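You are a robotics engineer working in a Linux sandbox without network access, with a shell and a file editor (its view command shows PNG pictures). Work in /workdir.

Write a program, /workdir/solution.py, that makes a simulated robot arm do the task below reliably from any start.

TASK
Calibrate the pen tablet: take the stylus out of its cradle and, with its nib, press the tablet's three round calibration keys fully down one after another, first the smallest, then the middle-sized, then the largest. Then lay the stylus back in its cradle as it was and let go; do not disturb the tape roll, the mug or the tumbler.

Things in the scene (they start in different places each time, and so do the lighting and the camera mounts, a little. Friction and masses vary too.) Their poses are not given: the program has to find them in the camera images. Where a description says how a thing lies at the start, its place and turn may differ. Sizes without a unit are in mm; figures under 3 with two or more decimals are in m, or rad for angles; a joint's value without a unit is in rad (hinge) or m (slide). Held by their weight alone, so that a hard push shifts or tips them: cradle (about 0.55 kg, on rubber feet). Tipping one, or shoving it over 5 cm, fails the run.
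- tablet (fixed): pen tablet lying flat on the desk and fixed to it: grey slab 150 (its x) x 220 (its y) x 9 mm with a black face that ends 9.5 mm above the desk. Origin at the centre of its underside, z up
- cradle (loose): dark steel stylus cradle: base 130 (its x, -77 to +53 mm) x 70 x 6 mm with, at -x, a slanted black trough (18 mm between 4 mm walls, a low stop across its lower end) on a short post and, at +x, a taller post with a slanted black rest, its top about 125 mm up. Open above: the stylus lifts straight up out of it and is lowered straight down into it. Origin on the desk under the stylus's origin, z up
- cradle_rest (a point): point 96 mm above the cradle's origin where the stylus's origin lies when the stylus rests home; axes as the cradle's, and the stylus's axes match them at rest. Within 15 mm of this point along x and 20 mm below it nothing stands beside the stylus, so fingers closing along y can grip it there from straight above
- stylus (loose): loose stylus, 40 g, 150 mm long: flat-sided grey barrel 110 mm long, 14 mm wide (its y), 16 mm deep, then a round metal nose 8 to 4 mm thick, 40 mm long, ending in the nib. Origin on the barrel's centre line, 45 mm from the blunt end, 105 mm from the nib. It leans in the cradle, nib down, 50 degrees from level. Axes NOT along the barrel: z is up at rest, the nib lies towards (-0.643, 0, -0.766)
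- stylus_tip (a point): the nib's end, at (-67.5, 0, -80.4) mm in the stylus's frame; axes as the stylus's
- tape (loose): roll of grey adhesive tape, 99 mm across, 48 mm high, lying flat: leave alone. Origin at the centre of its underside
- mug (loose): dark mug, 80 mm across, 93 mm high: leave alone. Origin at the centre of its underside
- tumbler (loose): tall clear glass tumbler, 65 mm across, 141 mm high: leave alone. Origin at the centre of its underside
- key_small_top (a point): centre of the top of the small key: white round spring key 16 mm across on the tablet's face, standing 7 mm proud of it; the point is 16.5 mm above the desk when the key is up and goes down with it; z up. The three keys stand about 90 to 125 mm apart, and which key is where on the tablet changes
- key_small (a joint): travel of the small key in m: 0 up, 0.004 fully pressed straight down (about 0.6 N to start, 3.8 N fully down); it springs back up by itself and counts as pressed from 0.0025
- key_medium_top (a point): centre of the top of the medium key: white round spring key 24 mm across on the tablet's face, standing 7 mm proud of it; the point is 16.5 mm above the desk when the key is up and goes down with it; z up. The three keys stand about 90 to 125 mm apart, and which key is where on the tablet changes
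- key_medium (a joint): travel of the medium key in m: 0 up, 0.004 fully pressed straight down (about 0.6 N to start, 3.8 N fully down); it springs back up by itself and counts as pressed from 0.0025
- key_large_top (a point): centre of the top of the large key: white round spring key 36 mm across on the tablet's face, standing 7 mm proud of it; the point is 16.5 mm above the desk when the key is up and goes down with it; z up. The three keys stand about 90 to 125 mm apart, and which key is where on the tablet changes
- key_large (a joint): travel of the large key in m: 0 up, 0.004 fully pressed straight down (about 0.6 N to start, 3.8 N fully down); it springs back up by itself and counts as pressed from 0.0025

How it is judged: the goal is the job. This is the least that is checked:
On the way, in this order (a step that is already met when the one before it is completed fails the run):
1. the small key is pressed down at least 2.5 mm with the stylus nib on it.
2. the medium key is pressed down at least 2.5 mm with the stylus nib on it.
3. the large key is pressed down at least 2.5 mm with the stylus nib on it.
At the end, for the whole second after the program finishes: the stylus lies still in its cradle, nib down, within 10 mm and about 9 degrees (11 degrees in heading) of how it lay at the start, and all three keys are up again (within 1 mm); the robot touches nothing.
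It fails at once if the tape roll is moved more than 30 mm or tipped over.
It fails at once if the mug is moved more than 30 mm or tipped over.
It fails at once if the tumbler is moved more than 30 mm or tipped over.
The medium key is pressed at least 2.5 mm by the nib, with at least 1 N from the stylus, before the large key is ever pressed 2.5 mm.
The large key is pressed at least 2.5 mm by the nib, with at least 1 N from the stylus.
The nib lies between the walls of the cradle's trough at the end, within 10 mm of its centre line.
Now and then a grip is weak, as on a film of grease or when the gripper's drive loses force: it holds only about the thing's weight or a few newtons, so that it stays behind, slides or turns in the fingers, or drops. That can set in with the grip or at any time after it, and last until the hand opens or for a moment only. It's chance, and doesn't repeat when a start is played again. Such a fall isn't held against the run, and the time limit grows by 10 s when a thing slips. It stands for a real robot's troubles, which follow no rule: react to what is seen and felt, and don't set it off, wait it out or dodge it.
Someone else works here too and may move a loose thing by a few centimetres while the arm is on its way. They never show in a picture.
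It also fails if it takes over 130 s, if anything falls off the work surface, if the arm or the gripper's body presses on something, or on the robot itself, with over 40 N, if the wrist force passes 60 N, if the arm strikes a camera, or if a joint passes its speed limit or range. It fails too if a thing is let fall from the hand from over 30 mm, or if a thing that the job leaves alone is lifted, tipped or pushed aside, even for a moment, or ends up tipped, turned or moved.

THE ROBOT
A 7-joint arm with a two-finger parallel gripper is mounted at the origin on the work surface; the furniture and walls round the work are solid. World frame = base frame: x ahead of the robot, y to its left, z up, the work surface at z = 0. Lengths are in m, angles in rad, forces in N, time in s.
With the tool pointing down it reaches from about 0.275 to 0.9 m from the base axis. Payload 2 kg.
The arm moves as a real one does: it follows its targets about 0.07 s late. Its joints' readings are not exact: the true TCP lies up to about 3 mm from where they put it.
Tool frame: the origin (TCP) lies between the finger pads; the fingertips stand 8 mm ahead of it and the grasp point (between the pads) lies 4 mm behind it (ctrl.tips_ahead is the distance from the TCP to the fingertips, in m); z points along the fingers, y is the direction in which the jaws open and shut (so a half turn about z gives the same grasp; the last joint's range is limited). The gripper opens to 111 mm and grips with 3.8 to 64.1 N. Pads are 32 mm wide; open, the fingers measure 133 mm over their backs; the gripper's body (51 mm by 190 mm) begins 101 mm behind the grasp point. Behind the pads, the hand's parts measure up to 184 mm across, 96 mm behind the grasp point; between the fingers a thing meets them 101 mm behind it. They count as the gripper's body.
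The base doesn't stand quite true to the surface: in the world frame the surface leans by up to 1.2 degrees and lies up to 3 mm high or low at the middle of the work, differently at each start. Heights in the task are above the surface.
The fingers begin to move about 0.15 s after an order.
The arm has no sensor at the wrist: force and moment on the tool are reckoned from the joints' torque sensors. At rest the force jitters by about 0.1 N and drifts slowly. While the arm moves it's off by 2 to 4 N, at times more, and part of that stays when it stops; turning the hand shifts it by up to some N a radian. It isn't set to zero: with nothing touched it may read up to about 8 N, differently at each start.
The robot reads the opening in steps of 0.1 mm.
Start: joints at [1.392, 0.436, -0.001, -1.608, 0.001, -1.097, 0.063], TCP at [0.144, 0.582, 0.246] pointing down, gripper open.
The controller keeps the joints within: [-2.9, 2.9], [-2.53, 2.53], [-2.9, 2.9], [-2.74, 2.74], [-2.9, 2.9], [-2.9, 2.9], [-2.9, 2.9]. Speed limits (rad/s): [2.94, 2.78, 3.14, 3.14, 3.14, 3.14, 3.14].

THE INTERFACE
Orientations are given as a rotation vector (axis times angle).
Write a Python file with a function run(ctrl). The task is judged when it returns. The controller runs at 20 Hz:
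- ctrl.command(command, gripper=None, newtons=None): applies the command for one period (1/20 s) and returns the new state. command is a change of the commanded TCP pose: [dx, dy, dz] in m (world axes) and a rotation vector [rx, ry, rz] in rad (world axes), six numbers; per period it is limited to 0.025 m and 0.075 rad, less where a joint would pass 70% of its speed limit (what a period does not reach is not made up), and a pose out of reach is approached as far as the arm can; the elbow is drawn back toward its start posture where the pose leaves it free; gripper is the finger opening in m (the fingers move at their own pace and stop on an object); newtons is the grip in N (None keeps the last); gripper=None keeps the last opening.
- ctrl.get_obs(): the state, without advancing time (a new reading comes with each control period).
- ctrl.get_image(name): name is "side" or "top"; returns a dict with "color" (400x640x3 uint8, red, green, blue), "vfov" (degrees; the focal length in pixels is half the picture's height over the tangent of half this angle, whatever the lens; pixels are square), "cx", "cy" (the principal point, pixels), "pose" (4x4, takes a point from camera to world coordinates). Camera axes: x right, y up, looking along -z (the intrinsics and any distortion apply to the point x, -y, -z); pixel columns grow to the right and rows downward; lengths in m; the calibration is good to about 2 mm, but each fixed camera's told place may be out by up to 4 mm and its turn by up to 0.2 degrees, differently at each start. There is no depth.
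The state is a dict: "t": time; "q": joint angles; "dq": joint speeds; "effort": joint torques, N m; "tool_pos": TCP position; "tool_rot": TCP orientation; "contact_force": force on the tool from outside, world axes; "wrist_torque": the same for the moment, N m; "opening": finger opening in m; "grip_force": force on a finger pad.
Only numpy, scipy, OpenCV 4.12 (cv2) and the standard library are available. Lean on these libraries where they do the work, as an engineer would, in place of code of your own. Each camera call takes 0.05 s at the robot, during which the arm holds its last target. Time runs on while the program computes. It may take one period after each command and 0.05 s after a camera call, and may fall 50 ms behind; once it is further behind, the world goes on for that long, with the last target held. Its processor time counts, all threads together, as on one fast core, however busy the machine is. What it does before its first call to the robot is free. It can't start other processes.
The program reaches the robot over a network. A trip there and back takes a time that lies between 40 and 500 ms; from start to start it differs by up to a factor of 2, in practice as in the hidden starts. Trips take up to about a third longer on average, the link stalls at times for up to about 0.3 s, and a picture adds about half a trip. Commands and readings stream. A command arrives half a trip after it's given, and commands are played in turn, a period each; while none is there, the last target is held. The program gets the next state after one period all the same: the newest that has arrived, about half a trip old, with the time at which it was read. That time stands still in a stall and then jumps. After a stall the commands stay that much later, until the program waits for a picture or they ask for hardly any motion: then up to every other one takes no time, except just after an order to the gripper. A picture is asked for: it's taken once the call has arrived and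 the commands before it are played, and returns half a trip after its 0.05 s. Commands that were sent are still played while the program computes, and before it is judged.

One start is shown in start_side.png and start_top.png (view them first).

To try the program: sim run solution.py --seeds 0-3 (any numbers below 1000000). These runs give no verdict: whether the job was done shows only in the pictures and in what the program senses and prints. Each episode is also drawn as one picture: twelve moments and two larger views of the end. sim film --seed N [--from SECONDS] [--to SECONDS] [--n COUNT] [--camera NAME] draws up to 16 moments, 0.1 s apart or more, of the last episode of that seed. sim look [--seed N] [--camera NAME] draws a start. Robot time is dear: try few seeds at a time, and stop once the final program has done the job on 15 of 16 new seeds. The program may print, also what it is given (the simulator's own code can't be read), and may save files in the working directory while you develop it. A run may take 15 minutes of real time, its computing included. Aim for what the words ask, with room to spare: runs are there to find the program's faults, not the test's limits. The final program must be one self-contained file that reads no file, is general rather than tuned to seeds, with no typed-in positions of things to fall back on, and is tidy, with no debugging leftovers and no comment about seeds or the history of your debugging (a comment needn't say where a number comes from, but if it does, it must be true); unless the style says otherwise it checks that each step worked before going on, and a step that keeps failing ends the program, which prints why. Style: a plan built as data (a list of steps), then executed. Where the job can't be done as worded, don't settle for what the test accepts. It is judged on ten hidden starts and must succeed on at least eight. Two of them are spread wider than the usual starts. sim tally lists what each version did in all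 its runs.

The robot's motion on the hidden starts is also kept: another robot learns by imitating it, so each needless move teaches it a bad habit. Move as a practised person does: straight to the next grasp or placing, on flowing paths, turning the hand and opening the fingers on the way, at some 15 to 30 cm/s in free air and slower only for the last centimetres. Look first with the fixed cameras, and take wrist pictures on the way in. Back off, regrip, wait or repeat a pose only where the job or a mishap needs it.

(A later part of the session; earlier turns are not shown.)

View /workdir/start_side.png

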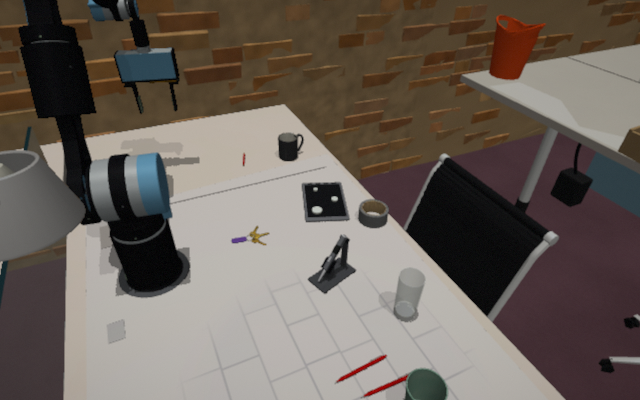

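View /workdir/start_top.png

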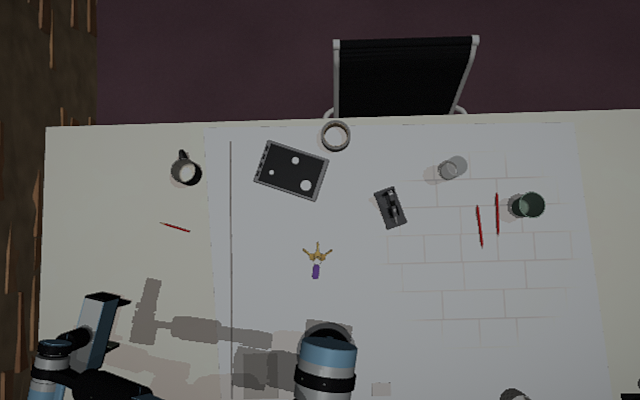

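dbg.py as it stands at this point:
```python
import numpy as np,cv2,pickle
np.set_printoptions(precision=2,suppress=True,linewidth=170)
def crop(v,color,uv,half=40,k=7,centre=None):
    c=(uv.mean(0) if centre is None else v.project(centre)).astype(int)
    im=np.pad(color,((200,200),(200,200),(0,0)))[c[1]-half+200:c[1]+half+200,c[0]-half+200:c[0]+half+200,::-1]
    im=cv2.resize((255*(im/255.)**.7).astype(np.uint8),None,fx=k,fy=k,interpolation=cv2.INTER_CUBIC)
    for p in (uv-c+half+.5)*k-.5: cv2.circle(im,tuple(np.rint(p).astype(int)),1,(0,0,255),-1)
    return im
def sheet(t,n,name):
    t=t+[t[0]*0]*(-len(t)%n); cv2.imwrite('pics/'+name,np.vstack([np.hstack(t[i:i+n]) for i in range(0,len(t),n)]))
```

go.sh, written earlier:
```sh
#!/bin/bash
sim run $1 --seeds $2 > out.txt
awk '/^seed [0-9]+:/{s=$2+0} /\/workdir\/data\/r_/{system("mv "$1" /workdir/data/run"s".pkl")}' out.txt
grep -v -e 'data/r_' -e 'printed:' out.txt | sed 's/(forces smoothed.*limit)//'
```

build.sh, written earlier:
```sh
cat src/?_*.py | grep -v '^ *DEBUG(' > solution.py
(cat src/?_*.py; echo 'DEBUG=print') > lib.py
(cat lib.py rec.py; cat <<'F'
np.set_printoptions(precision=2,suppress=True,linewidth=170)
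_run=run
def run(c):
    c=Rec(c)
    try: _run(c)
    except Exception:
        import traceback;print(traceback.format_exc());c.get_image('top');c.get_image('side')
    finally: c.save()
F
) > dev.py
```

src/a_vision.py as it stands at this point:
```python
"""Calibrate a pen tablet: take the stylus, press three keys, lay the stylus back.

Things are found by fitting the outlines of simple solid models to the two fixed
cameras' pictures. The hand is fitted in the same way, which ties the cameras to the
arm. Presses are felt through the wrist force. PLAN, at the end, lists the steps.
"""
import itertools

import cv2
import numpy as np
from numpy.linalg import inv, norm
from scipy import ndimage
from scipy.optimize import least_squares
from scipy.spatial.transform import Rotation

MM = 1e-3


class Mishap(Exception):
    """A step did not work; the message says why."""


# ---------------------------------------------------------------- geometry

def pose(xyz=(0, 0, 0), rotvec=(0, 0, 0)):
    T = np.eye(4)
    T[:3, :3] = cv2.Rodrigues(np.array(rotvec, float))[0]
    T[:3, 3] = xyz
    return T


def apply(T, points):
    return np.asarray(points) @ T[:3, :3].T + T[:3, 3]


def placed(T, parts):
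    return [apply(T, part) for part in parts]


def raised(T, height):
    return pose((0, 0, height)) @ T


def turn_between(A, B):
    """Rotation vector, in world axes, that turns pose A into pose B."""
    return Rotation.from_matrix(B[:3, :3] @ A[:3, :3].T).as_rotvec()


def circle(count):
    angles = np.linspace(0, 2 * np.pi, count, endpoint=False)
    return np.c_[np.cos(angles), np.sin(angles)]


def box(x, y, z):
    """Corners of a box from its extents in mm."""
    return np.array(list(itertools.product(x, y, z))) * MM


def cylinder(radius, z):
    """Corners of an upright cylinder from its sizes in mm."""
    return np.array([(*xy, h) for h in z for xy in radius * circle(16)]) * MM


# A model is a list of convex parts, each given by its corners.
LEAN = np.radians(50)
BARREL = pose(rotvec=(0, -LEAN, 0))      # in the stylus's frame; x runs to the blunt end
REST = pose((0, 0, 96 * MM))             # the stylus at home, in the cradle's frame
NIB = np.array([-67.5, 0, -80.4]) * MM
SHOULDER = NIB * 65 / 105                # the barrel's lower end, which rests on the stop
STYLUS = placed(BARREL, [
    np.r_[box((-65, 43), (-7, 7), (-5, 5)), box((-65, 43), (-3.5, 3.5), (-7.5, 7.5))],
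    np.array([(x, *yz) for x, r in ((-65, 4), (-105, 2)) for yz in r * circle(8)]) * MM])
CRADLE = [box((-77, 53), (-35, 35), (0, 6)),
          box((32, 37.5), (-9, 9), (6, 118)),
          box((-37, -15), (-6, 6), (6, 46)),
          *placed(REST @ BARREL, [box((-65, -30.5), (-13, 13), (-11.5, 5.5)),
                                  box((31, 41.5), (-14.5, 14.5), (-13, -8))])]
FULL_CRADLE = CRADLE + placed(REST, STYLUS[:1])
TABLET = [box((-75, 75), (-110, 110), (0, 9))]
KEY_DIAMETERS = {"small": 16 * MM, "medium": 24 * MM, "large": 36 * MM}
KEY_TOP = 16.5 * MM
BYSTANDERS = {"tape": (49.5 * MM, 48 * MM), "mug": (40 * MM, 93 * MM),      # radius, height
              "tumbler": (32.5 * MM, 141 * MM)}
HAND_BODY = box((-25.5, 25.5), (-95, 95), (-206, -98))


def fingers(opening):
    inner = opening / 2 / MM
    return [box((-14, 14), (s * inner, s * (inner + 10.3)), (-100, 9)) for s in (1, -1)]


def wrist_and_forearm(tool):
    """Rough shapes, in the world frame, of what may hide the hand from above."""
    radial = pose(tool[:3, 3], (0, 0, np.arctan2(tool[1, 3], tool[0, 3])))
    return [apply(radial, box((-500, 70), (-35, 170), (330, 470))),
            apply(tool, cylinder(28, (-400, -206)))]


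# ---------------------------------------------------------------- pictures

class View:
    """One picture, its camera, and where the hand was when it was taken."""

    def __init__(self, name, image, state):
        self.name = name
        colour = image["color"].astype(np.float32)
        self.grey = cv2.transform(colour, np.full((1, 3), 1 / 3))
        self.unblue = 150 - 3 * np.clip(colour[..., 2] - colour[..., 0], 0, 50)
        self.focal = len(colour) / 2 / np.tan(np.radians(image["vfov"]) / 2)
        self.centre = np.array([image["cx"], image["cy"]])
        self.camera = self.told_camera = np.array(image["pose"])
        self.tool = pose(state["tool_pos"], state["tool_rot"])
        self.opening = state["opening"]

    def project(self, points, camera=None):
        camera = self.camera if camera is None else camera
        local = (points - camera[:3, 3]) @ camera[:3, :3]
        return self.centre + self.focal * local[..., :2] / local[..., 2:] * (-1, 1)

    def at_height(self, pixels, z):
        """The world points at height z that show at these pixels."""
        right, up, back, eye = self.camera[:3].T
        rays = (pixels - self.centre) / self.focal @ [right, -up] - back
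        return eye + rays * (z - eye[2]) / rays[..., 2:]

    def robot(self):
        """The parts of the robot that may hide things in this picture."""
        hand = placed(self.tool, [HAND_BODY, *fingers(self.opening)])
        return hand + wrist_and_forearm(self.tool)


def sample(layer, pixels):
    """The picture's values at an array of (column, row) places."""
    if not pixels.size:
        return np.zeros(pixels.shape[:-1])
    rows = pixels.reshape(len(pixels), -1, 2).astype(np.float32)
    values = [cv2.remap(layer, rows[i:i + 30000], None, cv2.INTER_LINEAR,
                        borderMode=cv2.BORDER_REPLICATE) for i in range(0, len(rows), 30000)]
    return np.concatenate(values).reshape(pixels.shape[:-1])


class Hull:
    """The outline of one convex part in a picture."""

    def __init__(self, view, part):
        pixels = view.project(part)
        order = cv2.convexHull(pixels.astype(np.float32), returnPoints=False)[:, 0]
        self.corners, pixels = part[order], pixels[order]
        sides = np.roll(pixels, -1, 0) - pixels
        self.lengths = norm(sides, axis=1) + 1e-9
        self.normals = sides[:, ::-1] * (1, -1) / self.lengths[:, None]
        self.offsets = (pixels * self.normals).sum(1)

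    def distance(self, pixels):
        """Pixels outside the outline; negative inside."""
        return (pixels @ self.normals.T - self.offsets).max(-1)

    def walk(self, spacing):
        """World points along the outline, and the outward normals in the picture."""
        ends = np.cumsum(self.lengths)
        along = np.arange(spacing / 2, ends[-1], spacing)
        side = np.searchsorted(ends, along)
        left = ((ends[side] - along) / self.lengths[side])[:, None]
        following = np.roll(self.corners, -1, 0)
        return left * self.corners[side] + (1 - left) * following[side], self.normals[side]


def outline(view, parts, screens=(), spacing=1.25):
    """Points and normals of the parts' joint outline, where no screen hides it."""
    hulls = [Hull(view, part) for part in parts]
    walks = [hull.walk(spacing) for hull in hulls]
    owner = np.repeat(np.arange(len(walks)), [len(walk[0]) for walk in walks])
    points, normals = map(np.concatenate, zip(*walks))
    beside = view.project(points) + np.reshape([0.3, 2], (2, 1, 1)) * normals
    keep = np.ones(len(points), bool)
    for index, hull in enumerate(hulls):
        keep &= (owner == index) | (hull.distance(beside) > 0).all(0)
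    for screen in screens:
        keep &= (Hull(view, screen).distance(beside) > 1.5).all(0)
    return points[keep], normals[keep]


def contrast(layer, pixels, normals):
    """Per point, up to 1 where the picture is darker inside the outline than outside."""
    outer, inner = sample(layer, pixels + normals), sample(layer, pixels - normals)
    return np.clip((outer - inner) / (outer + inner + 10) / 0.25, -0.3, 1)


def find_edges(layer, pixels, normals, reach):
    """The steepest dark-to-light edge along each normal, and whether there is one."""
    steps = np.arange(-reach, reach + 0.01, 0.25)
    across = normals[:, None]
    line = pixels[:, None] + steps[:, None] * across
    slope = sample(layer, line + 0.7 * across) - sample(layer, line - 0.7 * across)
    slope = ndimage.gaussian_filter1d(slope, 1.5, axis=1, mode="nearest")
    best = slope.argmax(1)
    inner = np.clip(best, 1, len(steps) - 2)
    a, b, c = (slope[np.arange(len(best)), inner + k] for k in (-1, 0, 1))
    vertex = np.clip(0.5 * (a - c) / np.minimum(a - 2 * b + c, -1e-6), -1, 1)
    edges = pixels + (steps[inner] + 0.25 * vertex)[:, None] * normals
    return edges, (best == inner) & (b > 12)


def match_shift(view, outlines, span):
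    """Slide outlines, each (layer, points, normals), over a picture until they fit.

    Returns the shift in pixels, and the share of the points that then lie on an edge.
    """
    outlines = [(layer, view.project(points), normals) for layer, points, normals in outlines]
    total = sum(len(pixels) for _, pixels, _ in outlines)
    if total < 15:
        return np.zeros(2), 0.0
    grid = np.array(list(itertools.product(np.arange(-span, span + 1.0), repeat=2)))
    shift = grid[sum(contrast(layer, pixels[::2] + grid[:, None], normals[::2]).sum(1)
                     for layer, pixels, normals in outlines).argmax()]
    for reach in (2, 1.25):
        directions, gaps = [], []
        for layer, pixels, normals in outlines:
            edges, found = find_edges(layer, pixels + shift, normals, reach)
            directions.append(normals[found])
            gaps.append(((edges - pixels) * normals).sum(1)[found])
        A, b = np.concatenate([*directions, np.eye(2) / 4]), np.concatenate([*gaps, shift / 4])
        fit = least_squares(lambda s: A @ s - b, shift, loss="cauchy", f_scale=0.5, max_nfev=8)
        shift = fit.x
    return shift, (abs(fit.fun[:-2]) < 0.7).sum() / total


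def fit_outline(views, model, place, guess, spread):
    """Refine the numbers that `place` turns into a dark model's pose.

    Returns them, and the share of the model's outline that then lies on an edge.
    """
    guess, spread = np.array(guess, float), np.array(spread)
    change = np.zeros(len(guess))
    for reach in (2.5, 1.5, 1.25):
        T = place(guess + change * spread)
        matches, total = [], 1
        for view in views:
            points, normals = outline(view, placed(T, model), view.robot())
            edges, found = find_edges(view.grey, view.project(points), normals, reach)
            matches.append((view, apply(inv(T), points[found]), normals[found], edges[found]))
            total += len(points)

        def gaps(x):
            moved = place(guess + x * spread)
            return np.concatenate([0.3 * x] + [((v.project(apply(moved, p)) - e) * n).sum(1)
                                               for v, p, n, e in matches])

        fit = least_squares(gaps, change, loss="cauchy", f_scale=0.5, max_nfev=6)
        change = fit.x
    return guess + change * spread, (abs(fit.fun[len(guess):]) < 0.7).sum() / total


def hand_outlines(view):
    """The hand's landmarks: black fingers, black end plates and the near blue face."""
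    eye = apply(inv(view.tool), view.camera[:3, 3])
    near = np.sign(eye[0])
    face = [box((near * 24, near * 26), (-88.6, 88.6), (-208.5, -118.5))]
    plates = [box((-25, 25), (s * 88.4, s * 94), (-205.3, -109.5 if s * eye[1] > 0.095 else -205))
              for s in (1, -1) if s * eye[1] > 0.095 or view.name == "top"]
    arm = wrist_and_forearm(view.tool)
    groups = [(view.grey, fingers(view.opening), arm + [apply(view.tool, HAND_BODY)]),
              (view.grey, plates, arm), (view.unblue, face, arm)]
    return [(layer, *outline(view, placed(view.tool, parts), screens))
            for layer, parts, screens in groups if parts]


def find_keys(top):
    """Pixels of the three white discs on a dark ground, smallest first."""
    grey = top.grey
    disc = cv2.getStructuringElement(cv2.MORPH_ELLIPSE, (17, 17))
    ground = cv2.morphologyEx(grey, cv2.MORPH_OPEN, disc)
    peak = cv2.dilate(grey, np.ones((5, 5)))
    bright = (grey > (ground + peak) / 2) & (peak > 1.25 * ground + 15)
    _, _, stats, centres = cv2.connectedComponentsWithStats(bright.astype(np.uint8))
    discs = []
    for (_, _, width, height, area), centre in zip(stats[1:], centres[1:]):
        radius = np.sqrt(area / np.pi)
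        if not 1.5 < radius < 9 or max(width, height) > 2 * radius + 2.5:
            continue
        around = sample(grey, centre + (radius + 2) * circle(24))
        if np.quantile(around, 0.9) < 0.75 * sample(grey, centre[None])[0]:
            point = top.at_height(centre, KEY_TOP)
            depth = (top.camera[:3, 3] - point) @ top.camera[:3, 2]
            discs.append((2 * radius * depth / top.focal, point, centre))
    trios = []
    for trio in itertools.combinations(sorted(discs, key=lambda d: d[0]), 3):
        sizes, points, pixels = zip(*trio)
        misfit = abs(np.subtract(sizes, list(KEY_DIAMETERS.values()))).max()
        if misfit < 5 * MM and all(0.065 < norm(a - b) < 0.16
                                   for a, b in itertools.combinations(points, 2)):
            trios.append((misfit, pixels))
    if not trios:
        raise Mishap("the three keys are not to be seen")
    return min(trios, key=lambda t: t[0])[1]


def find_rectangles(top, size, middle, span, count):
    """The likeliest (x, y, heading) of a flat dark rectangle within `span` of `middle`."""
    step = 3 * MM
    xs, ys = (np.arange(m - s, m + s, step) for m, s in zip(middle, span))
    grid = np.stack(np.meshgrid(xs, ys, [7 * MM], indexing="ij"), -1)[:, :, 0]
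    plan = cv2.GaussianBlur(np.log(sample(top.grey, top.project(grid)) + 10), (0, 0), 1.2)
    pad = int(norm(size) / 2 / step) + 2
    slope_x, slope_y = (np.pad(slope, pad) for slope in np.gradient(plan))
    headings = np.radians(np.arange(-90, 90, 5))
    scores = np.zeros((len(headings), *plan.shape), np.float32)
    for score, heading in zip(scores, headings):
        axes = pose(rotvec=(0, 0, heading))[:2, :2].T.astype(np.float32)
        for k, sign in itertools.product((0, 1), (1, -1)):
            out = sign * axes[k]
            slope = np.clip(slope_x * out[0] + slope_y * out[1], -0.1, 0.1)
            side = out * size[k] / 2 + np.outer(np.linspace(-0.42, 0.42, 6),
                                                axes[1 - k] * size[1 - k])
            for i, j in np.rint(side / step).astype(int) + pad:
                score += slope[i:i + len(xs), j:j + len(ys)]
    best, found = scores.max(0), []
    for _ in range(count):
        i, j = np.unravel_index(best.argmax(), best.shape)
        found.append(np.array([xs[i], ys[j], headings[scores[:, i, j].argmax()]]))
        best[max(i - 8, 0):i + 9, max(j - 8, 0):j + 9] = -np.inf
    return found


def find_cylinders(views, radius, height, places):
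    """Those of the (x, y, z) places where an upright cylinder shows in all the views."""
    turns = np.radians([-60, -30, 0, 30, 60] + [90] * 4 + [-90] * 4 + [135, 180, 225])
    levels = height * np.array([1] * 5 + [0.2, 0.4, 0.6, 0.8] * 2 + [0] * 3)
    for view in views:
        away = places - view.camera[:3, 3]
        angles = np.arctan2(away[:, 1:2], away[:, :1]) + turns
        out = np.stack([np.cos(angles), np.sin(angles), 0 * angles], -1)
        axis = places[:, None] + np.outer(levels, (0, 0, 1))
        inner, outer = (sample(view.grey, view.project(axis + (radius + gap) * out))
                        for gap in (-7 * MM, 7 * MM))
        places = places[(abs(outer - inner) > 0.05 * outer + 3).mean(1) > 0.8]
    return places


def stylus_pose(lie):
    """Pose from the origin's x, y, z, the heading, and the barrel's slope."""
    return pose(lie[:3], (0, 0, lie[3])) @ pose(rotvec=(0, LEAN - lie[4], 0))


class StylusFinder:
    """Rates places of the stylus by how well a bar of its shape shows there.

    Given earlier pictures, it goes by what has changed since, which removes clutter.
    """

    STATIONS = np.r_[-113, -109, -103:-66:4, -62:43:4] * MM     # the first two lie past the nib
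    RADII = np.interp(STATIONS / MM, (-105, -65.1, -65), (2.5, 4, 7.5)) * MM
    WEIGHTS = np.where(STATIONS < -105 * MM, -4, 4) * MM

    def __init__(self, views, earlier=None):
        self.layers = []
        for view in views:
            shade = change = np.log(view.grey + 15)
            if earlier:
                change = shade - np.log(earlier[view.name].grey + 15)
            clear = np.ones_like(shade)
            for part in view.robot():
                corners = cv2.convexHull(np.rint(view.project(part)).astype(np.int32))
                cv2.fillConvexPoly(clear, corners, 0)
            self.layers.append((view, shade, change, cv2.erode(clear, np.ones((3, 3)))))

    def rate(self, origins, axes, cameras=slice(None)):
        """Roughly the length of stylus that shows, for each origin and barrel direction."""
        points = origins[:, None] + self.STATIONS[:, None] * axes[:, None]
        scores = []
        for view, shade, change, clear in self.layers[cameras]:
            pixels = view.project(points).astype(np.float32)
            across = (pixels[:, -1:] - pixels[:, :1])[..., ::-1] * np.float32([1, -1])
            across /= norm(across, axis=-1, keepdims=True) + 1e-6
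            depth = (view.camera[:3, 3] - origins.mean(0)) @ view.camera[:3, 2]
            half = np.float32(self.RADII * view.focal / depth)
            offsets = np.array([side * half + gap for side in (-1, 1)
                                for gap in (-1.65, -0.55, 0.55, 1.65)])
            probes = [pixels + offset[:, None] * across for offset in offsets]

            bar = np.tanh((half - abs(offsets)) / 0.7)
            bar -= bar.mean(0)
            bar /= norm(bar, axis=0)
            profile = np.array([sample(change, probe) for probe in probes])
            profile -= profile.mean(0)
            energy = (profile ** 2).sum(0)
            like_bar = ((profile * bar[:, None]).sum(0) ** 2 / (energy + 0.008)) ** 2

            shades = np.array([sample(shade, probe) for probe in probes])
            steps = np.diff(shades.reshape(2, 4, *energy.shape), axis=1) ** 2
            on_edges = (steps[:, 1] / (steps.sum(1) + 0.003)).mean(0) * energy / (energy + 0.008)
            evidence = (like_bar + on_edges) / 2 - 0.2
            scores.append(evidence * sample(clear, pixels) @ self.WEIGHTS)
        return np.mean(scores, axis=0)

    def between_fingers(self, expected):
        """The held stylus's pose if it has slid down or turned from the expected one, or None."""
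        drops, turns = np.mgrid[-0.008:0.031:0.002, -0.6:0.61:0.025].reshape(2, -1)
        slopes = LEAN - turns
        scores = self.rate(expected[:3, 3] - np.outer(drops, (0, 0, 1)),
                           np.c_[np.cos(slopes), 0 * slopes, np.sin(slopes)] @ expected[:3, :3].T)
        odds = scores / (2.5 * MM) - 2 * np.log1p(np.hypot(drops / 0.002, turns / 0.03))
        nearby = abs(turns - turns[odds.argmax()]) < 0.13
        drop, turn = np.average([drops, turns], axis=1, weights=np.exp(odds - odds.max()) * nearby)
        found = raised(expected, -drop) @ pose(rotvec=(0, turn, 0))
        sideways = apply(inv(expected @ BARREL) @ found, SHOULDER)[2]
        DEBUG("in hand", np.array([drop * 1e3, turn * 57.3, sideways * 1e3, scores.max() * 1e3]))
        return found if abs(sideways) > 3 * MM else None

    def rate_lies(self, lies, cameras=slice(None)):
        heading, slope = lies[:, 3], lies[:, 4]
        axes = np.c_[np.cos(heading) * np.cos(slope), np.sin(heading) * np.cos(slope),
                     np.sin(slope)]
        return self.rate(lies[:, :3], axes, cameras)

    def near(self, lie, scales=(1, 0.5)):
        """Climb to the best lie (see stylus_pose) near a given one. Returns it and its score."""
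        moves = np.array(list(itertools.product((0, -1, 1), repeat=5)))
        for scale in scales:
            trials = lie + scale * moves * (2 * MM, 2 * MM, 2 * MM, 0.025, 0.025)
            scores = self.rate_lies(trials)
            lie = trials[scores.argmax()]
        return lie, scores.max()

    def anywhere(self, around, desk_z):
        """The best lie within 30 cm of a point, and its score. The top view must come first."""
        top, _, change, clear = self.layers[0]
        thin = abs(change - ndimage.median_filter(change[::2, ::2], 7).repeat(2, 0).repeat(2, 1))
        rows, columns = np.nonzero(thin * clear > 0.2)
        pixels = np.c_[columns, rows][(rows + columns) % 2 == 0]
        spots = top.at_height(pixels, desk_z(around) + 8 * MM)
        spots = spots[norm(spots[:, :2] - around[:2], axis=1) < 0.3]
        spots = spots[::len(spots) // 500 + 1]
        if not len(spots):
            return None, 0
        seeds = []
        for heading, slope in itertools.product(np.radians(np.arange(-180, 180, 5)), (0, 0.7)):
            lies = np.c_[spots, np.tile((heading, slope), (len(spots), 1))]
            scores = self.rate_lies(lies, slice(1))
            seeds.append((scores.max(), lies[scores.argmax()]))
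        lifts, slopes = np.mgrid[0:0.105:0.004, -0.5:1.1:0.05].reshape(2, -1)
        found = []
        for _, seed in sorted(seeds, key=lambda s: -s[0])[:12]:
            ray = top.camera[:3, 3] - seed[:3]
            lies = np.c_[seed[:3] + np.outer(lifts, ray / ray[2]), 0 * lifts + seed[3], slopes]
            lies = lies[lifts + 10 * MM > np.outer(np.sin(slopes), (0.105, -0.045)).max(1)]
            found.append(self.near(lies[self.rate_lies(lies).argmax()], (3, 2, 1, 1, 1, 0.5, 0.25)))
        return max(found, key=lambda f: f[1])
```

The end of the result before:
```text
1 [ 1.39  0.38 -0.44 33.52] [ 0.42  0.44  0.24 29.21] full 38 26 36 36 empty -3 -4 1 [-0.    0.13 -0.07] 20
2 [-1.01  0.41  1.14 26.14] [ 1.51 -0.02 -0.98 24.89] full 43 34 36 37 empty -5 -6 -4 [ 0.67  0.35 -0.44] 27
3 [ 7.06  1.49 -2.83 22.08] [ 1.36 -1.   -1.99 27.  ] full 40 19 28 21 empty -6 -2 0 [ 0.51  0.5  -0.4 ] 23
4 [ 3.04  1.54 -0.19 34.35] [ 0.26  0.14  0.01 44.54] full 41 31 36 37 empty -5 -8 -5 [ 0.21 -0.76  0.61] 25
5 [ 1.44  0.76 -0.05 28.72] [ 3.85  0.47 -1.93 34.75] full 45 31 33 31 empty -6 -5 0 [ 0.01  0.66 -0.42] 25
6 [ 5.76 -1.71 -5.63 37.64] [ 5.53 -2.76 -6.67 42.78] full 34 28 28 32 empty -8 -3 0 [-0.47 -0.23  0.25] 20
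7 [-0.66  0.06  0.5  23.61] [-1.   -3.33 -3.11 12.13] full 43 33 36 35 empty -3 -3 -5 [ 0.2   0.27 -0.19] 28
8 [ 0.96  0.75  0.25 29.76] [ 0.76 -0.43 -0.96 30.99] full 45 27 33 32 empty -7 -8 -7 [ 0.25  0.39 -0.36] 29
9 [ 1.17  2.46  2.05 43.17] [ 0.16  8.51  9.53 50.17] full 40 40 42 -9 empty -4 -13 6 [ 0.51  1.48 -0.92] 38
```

```bash
cd /workdir; sed -i 's/return found if abs(sideways) > 3 \* MM else None/return found if abs(sideways) > 3 * MM and scores.max() > 17 * MM else None/' src/a_vision.py
cat >> rec.py <<'E'
class Drop(Rec):
    "dev only: lets go of the stylus once, some time after the first grip"
    n=0;at=None;hide=False
    def get_obs(s):
        o=dict(s.c.get_obs())
        if s.hide and o['opening']<.01:s.hide=False
        if s.hide:o['opening']=.0137;o['grip_force']=60
        return o
    def command(s,cmd,**k):
        s.n+=1
        if k.get('gripper')==0 and s.at is None:
            s.at=s.n+14+int(s.pics[0][1]['pose'][0,3]*1e7)%130;print('drop after',s.at-s.n)
        if s.n==s.at:k=dict(gripper=.0175);s.hide=True
        if s.at and s.n==s.at+12:k=dict(gripper=0.)
        if s.at and s.n==s.at+28:s.hide=False
        return Rec.command(s,cmd,**k)
E
echo "sed 's/c=Rec(c)/c=Drop(c)/' dev.py > devdrop.py" >> build.sh; sh build.sh; ./go.sh dev.py 10-15 | grep -v drawn;  ./go.sh devdrop.py 16-19
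```

```text
seed 10: ran (40.88 s, 0.31 s of it while the program computed)
  peaks : {'wrist_N': 10.53, 'joint_speed': 0.22}
    track [0.89]
    closed 8.2583 0.013663999999999999 59.96634006500244
    in hand [ 1.38  3.07  2.61 23.74]
    press the small key: the grip has lost its force
    track [0.95]
    in hand [ 0.61  1.75  1.61 12.59]
    seat 17.2417 True -1.6 [ 0.23  0.6  -0.01 -1.78  0.02 -0.75 -0.03]
    closed 18.9917 0.013663999999999999 59.995885491371155
    in hand [ 1.68  2.94  2.27 24.12]
    small 24.6333 True [-6.5   2.09]
    medium 27.9833 True [-5.65  2.42]
    large 31.7333 True [-5.26  2.66]
    track [0.96]
    in hand [ 0.72  1.75  1.54 13.66]
    seat 37.05 True 0.1 [ 0.23  0.6  -0.   -1.78  0.01 -0.75 -0.02]
    at home 18
    done
seed 11: ran (29.32 s, 0.36 s of it while the program computed)
  peaks : {'wrist_N': 13.77, 'joint_speed': 0.29}
    track [0.9]
    closed 7.0667 0.013663999999999999 59.912315011024475
    in hand [ 0.91  0.47 -0.03 28.62]
    small 13.4 True [-2.94  2.66]
    medium 16.35 True [-2.77  2.62]
    large 19.45 True [-1.96  2.6 ]
    track [0.88]
    in hand [-0.19 -0.19 -0.07 39.52]
    seat 25.6833 True 0.4 [ 0.63  0.57 -0.01 -1.88 -0.   -0.69  0.88]
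    at home 35
    done
seed 12: ran (34.95 s, 0.33 s of it while the program computed)
  peaks : {'wrist_N': 8.1, 'joint_speed': 0.3}
    track [0.89]
    closed 8.275 0.013663999999999999 59.96279776096344
    press the small key: the grip has lost its force
    press the small key: the stylus is not between the fingers
    at home 38
    track [0.92]
    closed 13.0167 0.013663999999999999 59.95447397232056
    in hand [ 1.53 -3.1  -4.48 19.87]
    the stylus has shifted in the fingers; allowing for it
    small 19.4 True [-5.7  2.5]
    medium 22.85 True [-6.26  1.83]
    large 26.05 True [-4.98  2.56]
    track [0.86]
    in hand [ 1.25  1.93  1.4  19.48]
    seat 31.4833 True 1.4 [-0.27  0.51 -0.08 -1.96  0.03 -0.72 -0.11]
    at home 35
    done
seed 13: ran (34.56 s, 0.31 s of it while the program computed)
  peaks : {'wrist_N': 12.13, 'joint_speed': 0.25}
    track [0.92]
    closed 8.325 0.013663999999999999 59.90050256252289
    press the small key: the grip has lost its force
    track [0.94]
    in hand [ 1.8  -0.47 -1.67 22.56]
    seat 11.8167 True 2.9 [-0.    0.55 -0.1  -1.9   0.08 -0.7   0.21]
    closed 13.5167 0.013663999999999999 60.000128746032715
    in hand [ 1.35  0.83  0.1  21.96]
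    small 18.8 True [-5.31  2.45]
    medium 22.4 True [-5.76  2.54]
    large 25.8 True [-4.69  3.03]
    track [0.94]
    in hand [ 0.97  0.15 -0.44 19.78]
    seat 30.9167 True -0.3 [-0.03  0.55 -0.05 -1.91  0.05 -0.69  0.24]
    at home 31
    done
seed 14: ran (30.2 s, 0.3 s of it while the program computed)
  peaks : {'wrist_N': 8.33, 'joint_speed': 0.31}
    track [0.88]
    closed 8.4083 0.013663999999999999 59.99581038951874
    in hand [ 3.09  0.89 -0.97 19.29]
    small 14.4833 True [-5.13  2.14]
    medium 17.9833 True [-4.18  2.25]
    large 21.1333 True [-4.03  2.4 ]
    track [0.91]
    in hand [ 0.39 -1.24 -1.64 21.49]
    seat 26.75 True 0.3 [-0.36  0.53 -0.06 -1.93  0.05 -0.68 -0.62]
    at home 39
    done
seed 15: ran (30.74 s, 0.31 s of it while the program computed)
  peaks : {'wrist_N': 10.14, 'joint_speed': 0.22}
    track [0.93]
    closed 8.3167 0.013663999999999999 59.88813936710358
    in hand [ 4.67  1.26 -1.59 11.24]
    small 14.1333 True [-3.92  1.76]
    medium 17.8333 True [-5.06  2.  ]
    large 21.7333 True [-3.9   2.37]
    track [0.94]
    in hand [ 0.36 -3.04 -3.66 23.93]
    the stylus has shifted in the fingers; allowing for it
    seat 26.75 True 2.0 [ 0.28  0.54 -0.01 -1.89  0.05 -0.77  0.33]
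    at home 34
    done
6 run
seed 16: stopped at 33.22 s: the force at the wrist passed 60 N (33.22 s, 1.03 s of it while the program computed)
  peaks : {'wrist_N': 62.49, 'joint_speed': 0.71}
    track [0.96]
    drop after 96
    closed 9.1667 0.013663999999999999 59.93700563907623
    in hand [ 2.21  0.   -1.4  30.54]
    small 14.925 False [-8.88 -0.02]
    press the small key: the stylus gave way before the key was fully down
    at home -1
    track [0.95]
    at home 2
    found 20.2167 [524.3  102.83  16.7    9.3   -2.87] 0.0016937496238158976 0.05306051932275296
    lift 0.015128302401553651
    closed 24.4667 0.013663999999999999 59.99758243560791
    track [0.9]
    in hand [ 1.25  1.21  0.57 48.  ]
    seat 28.575 True 16.4 [-1.04  0.49  0.37 -2.06  1.09 -0.45 -1.96]
    press the small key: the stylus met something above its seat
    track [0.94]
    in hand [-3.86  5.31  8.57 47.55]
    the stylus has shifted in the fingers; allowing for it
    seat 30.8833 True 24.2 [-1.03  0.51  0.31 -2.06  1.23 -0.5  -2.13]
    press the small key: the stylus met something above its seat
    track [0.93]
    in hand [-1.62  6.84  8.88 44.18]
    the stylus has shifted in the fingers; allowing for it
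seed 17: ran (51.42 s, 1.02 s of it while the program computed)
  peaks : {'wrist_N': 11.33, 'joint_speed': 0.7}
    track [0.98]
    drop after 143
    closed 7.4417 0.013663999999999999 59.99301016330719
    in hand [ 0.32  0.63  0.52 34.7 ]
    small 13.075 True [-4.32  2.97]
    medium 15.575 False [ 0.79 -0.27]
    press the medium key: the stylus gave way before the key was fully down
    at home -3
    track [0.96]
    at home -1
    found 21.0667 [ 632.51 -197.36    6.03  -14.64   -7.52] -0.004843391325058875 0.05268781247735023
    lift 0.010391516194943249
    closed 25.7667 0.015738 59.89797055721283
    track [0.98]
    in hand [-3.68 -1.38  0.9  45.55]
    seat 31.6 True -0.1 [ 0.73  0.61 -0.27 -2.4   0.29  0.57  0.18]
    closed 34.25 0.015738 59.9999338388443
    in hand [ 1.65  0.25 -0.76 44.12]
    medium 39.4917 True [-3.13  2.7 ]
    large 42.5917 True [-3.16  2.5 ]
    track [0.98]
    in hand [ 0.97 -0.5  -1.17 43.94]
    seat 47.775 True 0.8 [ 0.34  0.56 -0.01 -1.86  0.03 -0.72  0.22]
    at home 39
    done
seed 18: ran (58.04 s, 1.24 s of it while the program computed)
  peaks : {'wrist_N': 8.41, 'joint_speed': 0.61}
    track [0.86]
    drop after 77
    closed 8.5 0.013663999999999999 59.94239866733551
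    press the small key: the grip has lost its force
    track [0.95]
    press the small key: the stylus is not between the fingers
    at home -2
    track [0.91]
    at home -9
    found 17.8083 [ 402.7  -102.31    0.07    1.07    2.51] -0.0010421078805578903 0.06116978615522385
    lift 0.02002617553151214
    closed 22.0583 0.015493999999999999 59.88050401210785
    track [0.9]
    in hand [ 3.46  2.15  0.23 47.22]
    seat 28.5083 True -3.8 [-0.6   0.37  0.51 -2.44  0.17  0.23 -0.42]
    closed 30.8583 0.015738 59.943076372146606
    press the small key: the grip has lost its force
    track [0.95]
    in hand [-0.23 -0.21 -0.08 49.77]
    seat 35.45 True -1.6 [-0.08  0.57 -0.03 -1.85  0.02 -0.71 -0.18]
    closed 36.95 0.015616 60.00003755092621
    in hand [ 2.59 -0.04 -1.7  33.43]
    small 42.2 True [-4.57  2.99]
    medium 45.55 True [-2.93  2.09]
    large 49.05 True [-3.4   2.32]
    track [0.95]
    in hand [ 0.43 -0.25 -0.55 46.46]
    seat 54.5 True -0.3 [-0.06  0.57 -0.05 -1.85  0.04 -0.72 -0.2 ]
    at home 42
    done
seed 19: ran (39.93 s, 2.95 s of it while the program computed)
  peaks : {'wrist_N': 5.9, 'joint_speed': 0.33}
    track [0.83]
    drop after 94
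    closed 9.275 0.013663999999999999 59.97395575046539
    in hand [ 7.79  3.17 -1.38 26.69]
    small 14.4333 True [-3.87  2.92]
    press the medium key: the stylus is not between the fingers
    at home -8
    track [0.96]
    at home -10
    found 21.3583 [653.74  61.72   7.69  25.     5.73] -0.0015902570450347163 0.06748208522796631
    lift 0.05973246770422935
    press the medium key: there is no room for the fingers beside the stylus
    at home -8
    track [0.96]
    at home -11
    found 26.2 [169.18 376.57  69.19 -93.23  33.66] -0.00038414315335794135 0.03488495150208473
    press the medium key: the stylus lies turned further round than the wrist can follow
    at home -9
    track [0.96]
    at home -9
    found 31.0333 [  8.76 368.09 101.7  -54.99  72.7 ] -0.0006613527991680248 0.021402990102767944
    lift 0.0
    closed 38.1833 0.000488 0.0
    press the medium key: the fingers did not close on the stylus
    stopped: could not press the medium key in 4 tries
seed 16 drawn, picture: /workdir/pics/film_32_16.png
seed 17 drawn, picture: /workdir/pics/film_32_17.png
seed 18 drawn, picture: /workdir/pics/film_32_18.png
seed 19 drawn, picture: /workdir/pics/film_32_19.png
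4 run
```

```bash
cd /workdir; mkdir -p data/b; cp data/run1?.pkl data/b; cat >> dbg.py <<'E'
def load(path):
    import lib
    d=lib.DEBUG;lib.DEBUG=lambda *a:0
    R=pickle.load(open(path,'rb'));S=lib.Scene();V=[lib.View(*p) for p in R['pics']];[S.add_view(v) for v in V];S.survey(*V[:2]);S.calibrate(V[2:4]);S.track_cradle(V[2:4],lib.FULL_CRADLE)
    for v,p in zip(V,R['pics']):v.color=p[1]['color'];v.t=p[2]['t']
    lib.DEBUG=d;return R,S,V
E
cat > t12.py <<'E'
from lib import *
from dbg import *
t=[];u=[]
for s in range(10,20):
    R,S,V=load(f'data/b/run{s}.pkl');last=0
    ev=[]
    for p,o,k in R['log']:
        if abs(o['grip_force']-last)>8: last=o['grip_force'];ev.append((round(o['t'],1),round(last),round(o['opening']*1e3),int(o['tool_pos'][2]*1e3)))
    print(s,ev)
    if s>15:
        i=[i for i,v in enumerate(V) if v.name=='top'][2];c=np.array({16:(524,103,17),17:(632,-197,6),18:(403,-102,0),19:(654,62,8)}[s])*MM-(.03,0,0)
        t+=[crop(v,v.color,np.zeros((0,2)),half=36,k=6,centre=c) for v in V[i:i+2]]
    elif s in(10,12,14,15):
        for v in V[-3:]:
            T=v.tool@inv(GRASP) if v is not V[-1] else S.home();S.calibrate([v])
            u.append(crop(v,v.color,v.project(outline(v,placed(T,STYLUS),v.robot(),2)[0]),half=30,k=5,centre=apply(T,NIB/3)))
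sheet(t[::2]+t[1::2],4,'o.png');sheet(u,6,'o2.png')
E
python3 t12.py
```

View /workdir/pics/o.png

View /workdir/pics/o2.png

View /workdir/pics/film_32_16.png

```text
10 [(8.2, 60, 14, 87), (11.4, 17, 14, 109), (17.8, 0, 14, 85), (18.9, 60, 14, 86), (37.6, 5, 14, 87)]
11 [(7.0, 60, 14, 81), (26.2, 0, 17, 81)]
12 [(8.2, 60, 14, 88), (8.4, 14, 14, 88), (8.5, 3, 14, 88), (13.0, 21, 14, 88), (13.0, 60, 14, 87), (31.9, 0, 18, 93)]
13 [(8.3, 60, 14, 85), (8.5, 14, 14, 84), (8.5, 3, 14, 84), (8.9, 60, 14, 87), (12.3, 0, 16, 87), (13.5, 60, 14, 84), (31.4, 0, 16, 85)]
14 [(8.4, 20, 14, 88), (8.4, 60, 14, 88), (27.2, 0, 20, 89)]
15 [(8.3, 60, 14, 85), (27.4, 3, 14, 90)]
16 [(9.1, 60, 14, 91), (14.3, 0, 16, 87), (24.4, 60, 14, 24)]
17 [(7.4, 60, 14, 89), (14.9, 0, 15, 93), (25.7, 60, 16, 11), (32.1, 0, 18, 92), (34.2, 60, 16, 89), (48.3, 0, 18, 90)]
18 [(8.4, 21, 14, 88), (8.5, 60, 14, 88), (9.8, 37, 14, 147), (9.9, 24, 14, 147), (12.2, 0, 16, 173), (22.1, 60, 15, 12), (29.0, 0, 22, 101), (30.8, 60, 16, 88), (31.0, 25, 16, 88), (31.1, 11, 16, 88), (36.0, 0, 22, 86), (36.9, 60, 16, 87), (55.0, 0, 22, 88)]
19 [(9.2, 60, 14, 85), (14.5, 3, 14, 83)]
```

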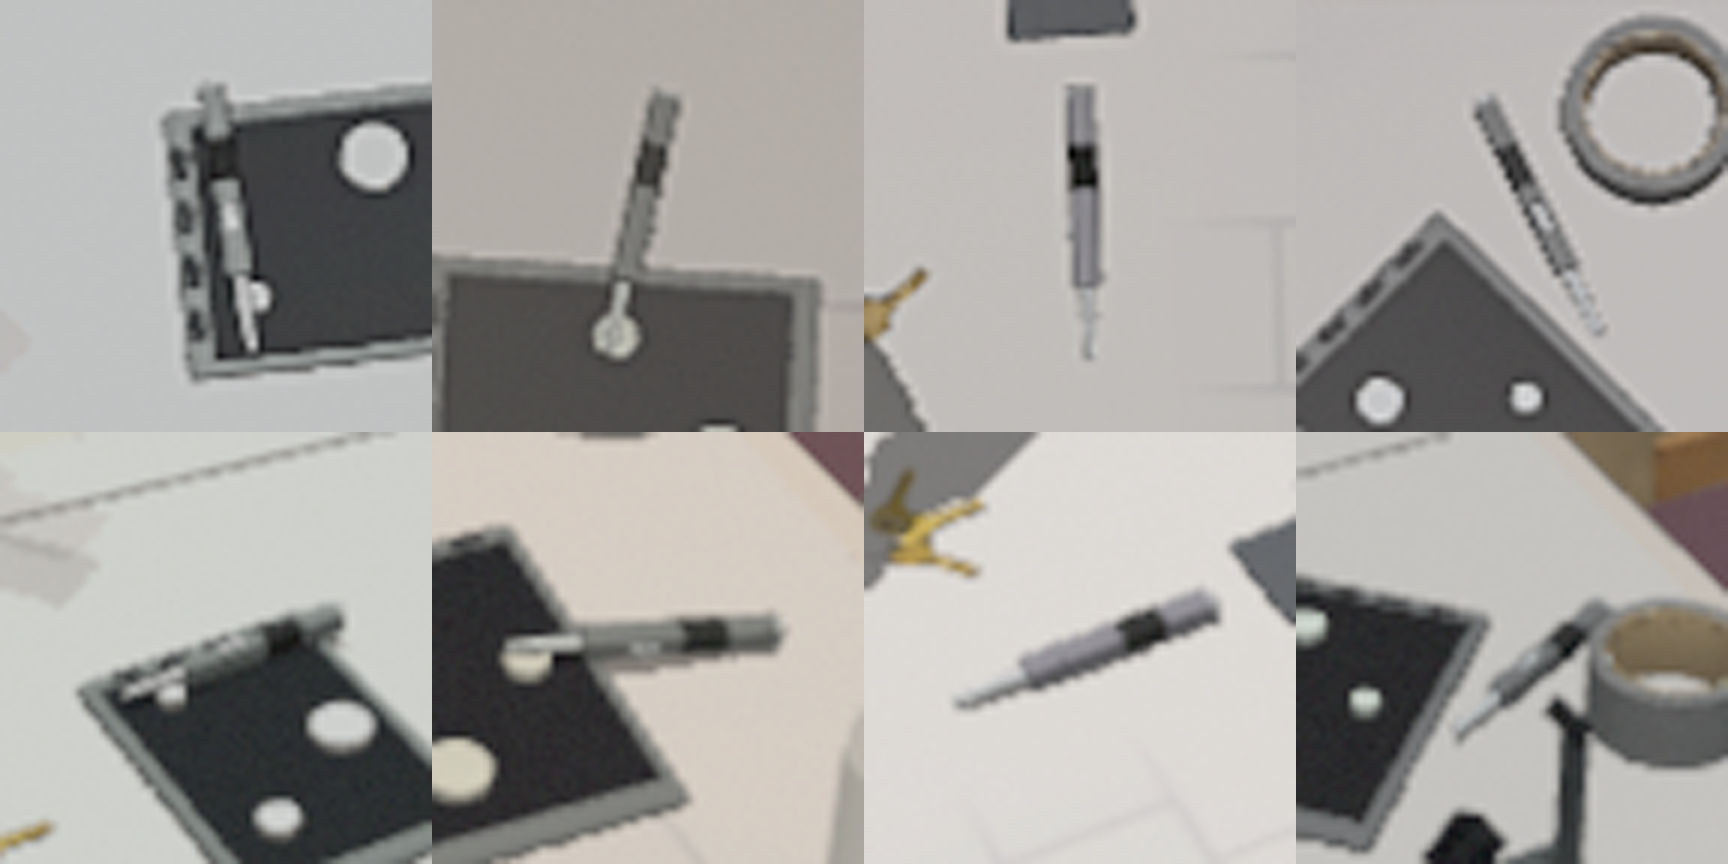

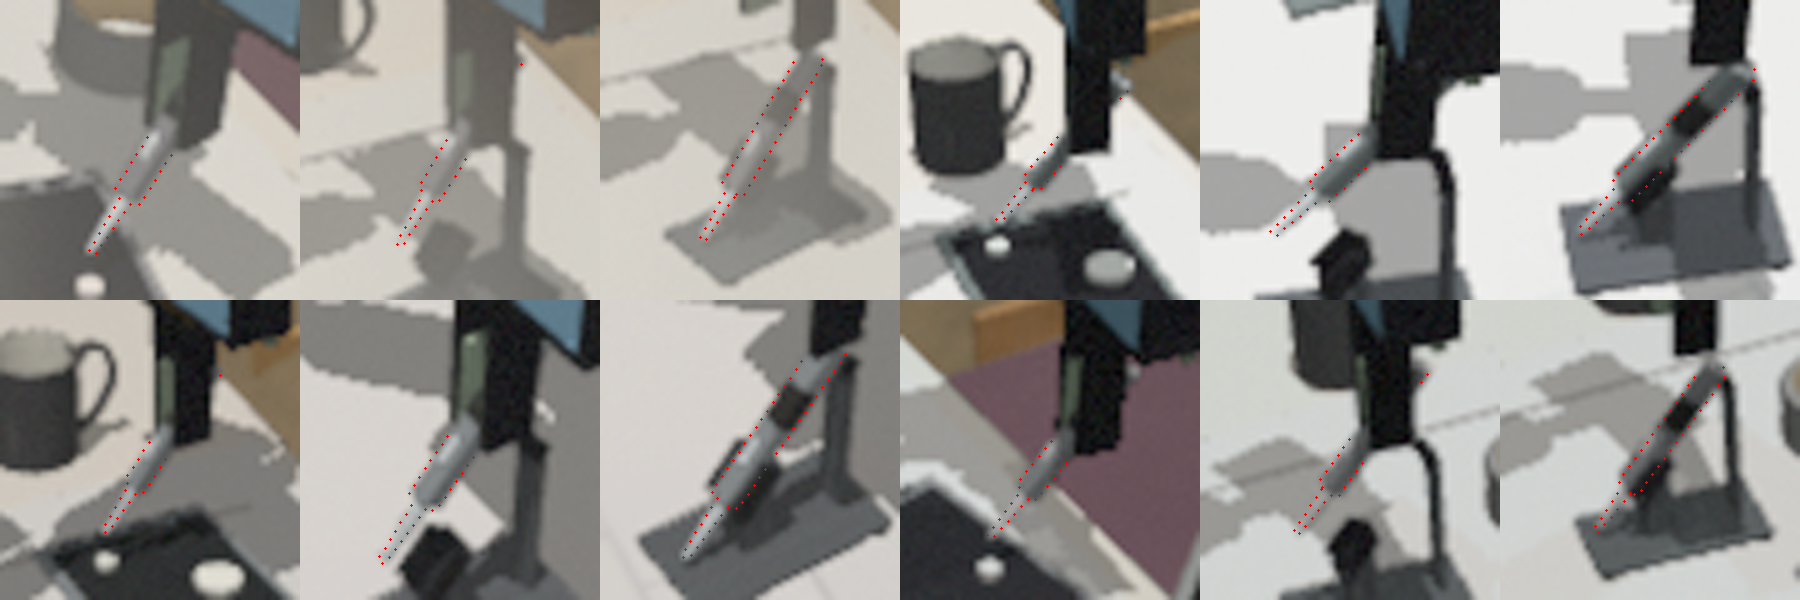

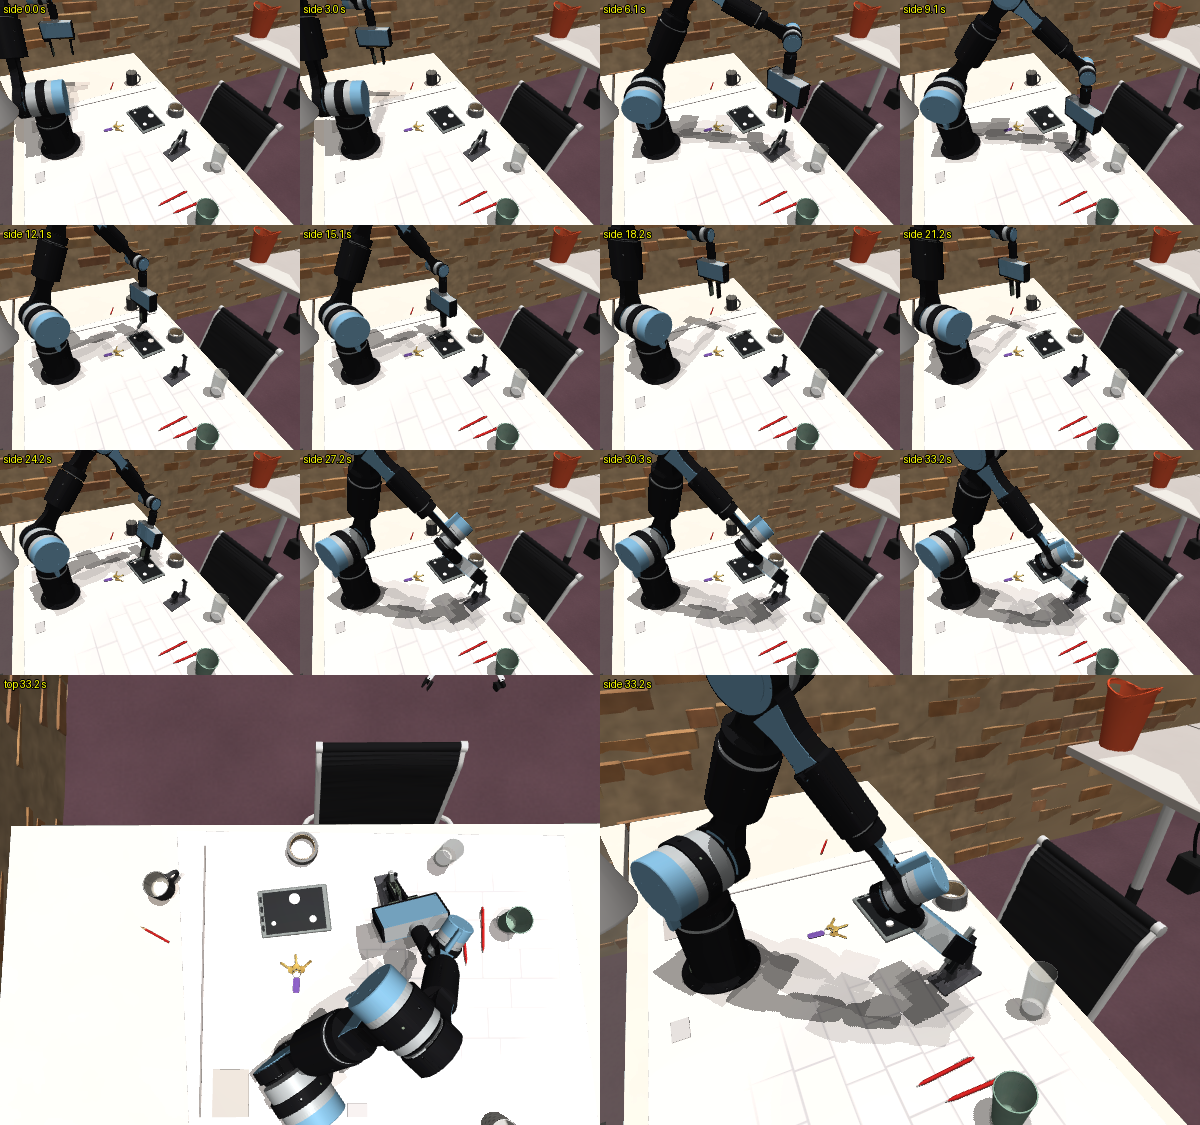

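```bash
cd /workdir; cat > t13.py <<'E'
from lib import *
import lib,glob,time
from dbg import *
rng=np.random.default_rng(0);last=[0]
def D(*a): last[0]=a[1]
for f in sorted(glob.glob('data/a/run[2-9].pkl')+glob.glob('data/b/run1[0-5].pkl')):
    R,S,V=load(f);lib.DEBUG=D;true=S.cradle_place.copy();bad=[];E=[];t0=time.process_time()
    for k,(W,M) in enumerate(((V[2:4],FULL_CRADLE),(V[-2:-1],CRADLE))):
        for r in (.008,.012,.02,.03,.045,.06):
            a=rng.uniform(0,6.3);S.cradle_place=true+(r*np.cos(a),r*np.sin(a),rng.uniform(-.3,.3)*rng.integers(2))
            try:S.track_cradle(W,M)
            except Mishap:pass
            e=(S.cradle_place-true)*(1e3,1e3,57.3);E.append(abs(e))
            if abs(e).max()>2:bad.append((k,r,e,last[0]))
    print(f,round((time.process_time()-t0)/12,2),np.max(E[:6],0),np.max(E[6:],0),*bad[:3])
# button
for s,l in {16:(524.3,102.83,16.7,9.3,-2.87),17:(632.51,-197.36,6.03,-14.64,-7.52),18:(402.7,-102.31,.07,1.07,2.51),19:(653.74,61.72,7.69,25,5.73)}.items():
    R,S,V=load(f'data/b/run{s}.pkl');i=[i for i,v in enumerate(V) if v.name=='top'][2];T=stylus_pose(np.divide(l,(1e3,1e3,1e3,57.3,57.3)))@BARREL
    for v in V[i:i+2]:
        x=np.arange(-70,50,4);P=np.array([[(a,-7*np.sin(b),7*np.cos(b)) for b in (np.array([-.4,0,.4])+(v.name=='side')*1.57)] for a in x])*MM
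        print(s,v.name,sample(v.grey,v.project(apply(T,P))).max(1).astype(int))
print(x)
E
python3 t13.py
```

```text
data/a/run2.pkl 0.06 [0.01 0.01 0.03] [0.36 0.37 0.28]
data/a/run3.pkl 0.06 [0.03 0.04 0.05] [0.11 0.25 0.89]
data/a/run4.pkl 0.05 [0.01 0.01 0.03] [0.12 0.2  0.32]
data/a/run5.pkl 0.07 [0.16 0.12 0.07] [0.02 0.09 0.43]
data/a/run6.pkl 0.06 [0.03 0.02 0.03] [0.23 0.02 0.14]
data/a/run7.pkl 0.06 [0.01 0.   0.  ] [0.12 0.33 0.05]
data/a/run8.pkl 0.05 [0.01 0.02 0.05] [0.1  0.13 0.05]
data/a/run9.pkl 0.06 [0.06 0.02 0.12] [0.12 0.19 0.31]
data/b/run10.pkl 0.05 [0.02 0.02 0.02] [0.18 0.06 0.24]
data/b/run11.pkl 0.06 [0.02 0.06 0.17] [0.2  0.77 0.4 ]
data/b/run12.pkl 0.07 [0.02 0.05 0.07] [0.29 0.37 0.31]
data/b/run13.pkl 0.06 [0.01 0.01 0.01] [0.23 0.16 0.44]
data/b/run14.pkl 0.07 [0.06 0.06 0.06] [0.11 0.35 0.26]
data/b/run15.pkl 0.06 [0.01 0.01 0.04] [0.08 0.13 0.37]
16 top [162 151 119 105 121 118 117 118 123 165 186 169 146 118 119 112  35  21  25  23  20  34  88 121 116 112 110 109 109 134]
16 side [154 120  75  52  58  56  56  58  54  52  58  55  55  57  53  49  31  11  12  11   9  13  31  45  52  55  54  62  78 107]
17 top [ 98  81  90  88  87  90  87  88  88  89  87  87  87  89  67  36  38  39  39  36  54  86  86  86  86  86  82  92 133 150]
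17 side [124  78  75  77  76  76  77  90 109 106 101  93  68  66  54  29  30  34  32  31  37  54  66  67  65  64  65  80 131 181]
18 top [147 123 102 109 109 106 105 106 106 106 106 106 107 108 101  49  14  18  18  14  29  82 111 110 108 109 108 105 109 144]
18 side [190 175 143 117 134 103 112 112  90 104  79  93  80 102  86  77  67  58  62  95  79  74  98  73  86  76  99  82  98 174]
19 top [155 132  87  94  99  94  97 104 145 147 152 137  85  95  87  45  33  34  34  33  39  75  92  90  89  89  86 102 152 167]
19 side [167 156 135 113  99  93  96  99 103 102 102  87  79  62  59  65  37  24  41  44  50  43  61  74  83  86  89  96 128 160]
[-70 -66 -62 -58 -54 -50 -46 -42 -38 -34 -30 -26 -22 -18 -14 -10  -6  -2   2   6  10  14  18  22  26  30  34  38  42  46]
```

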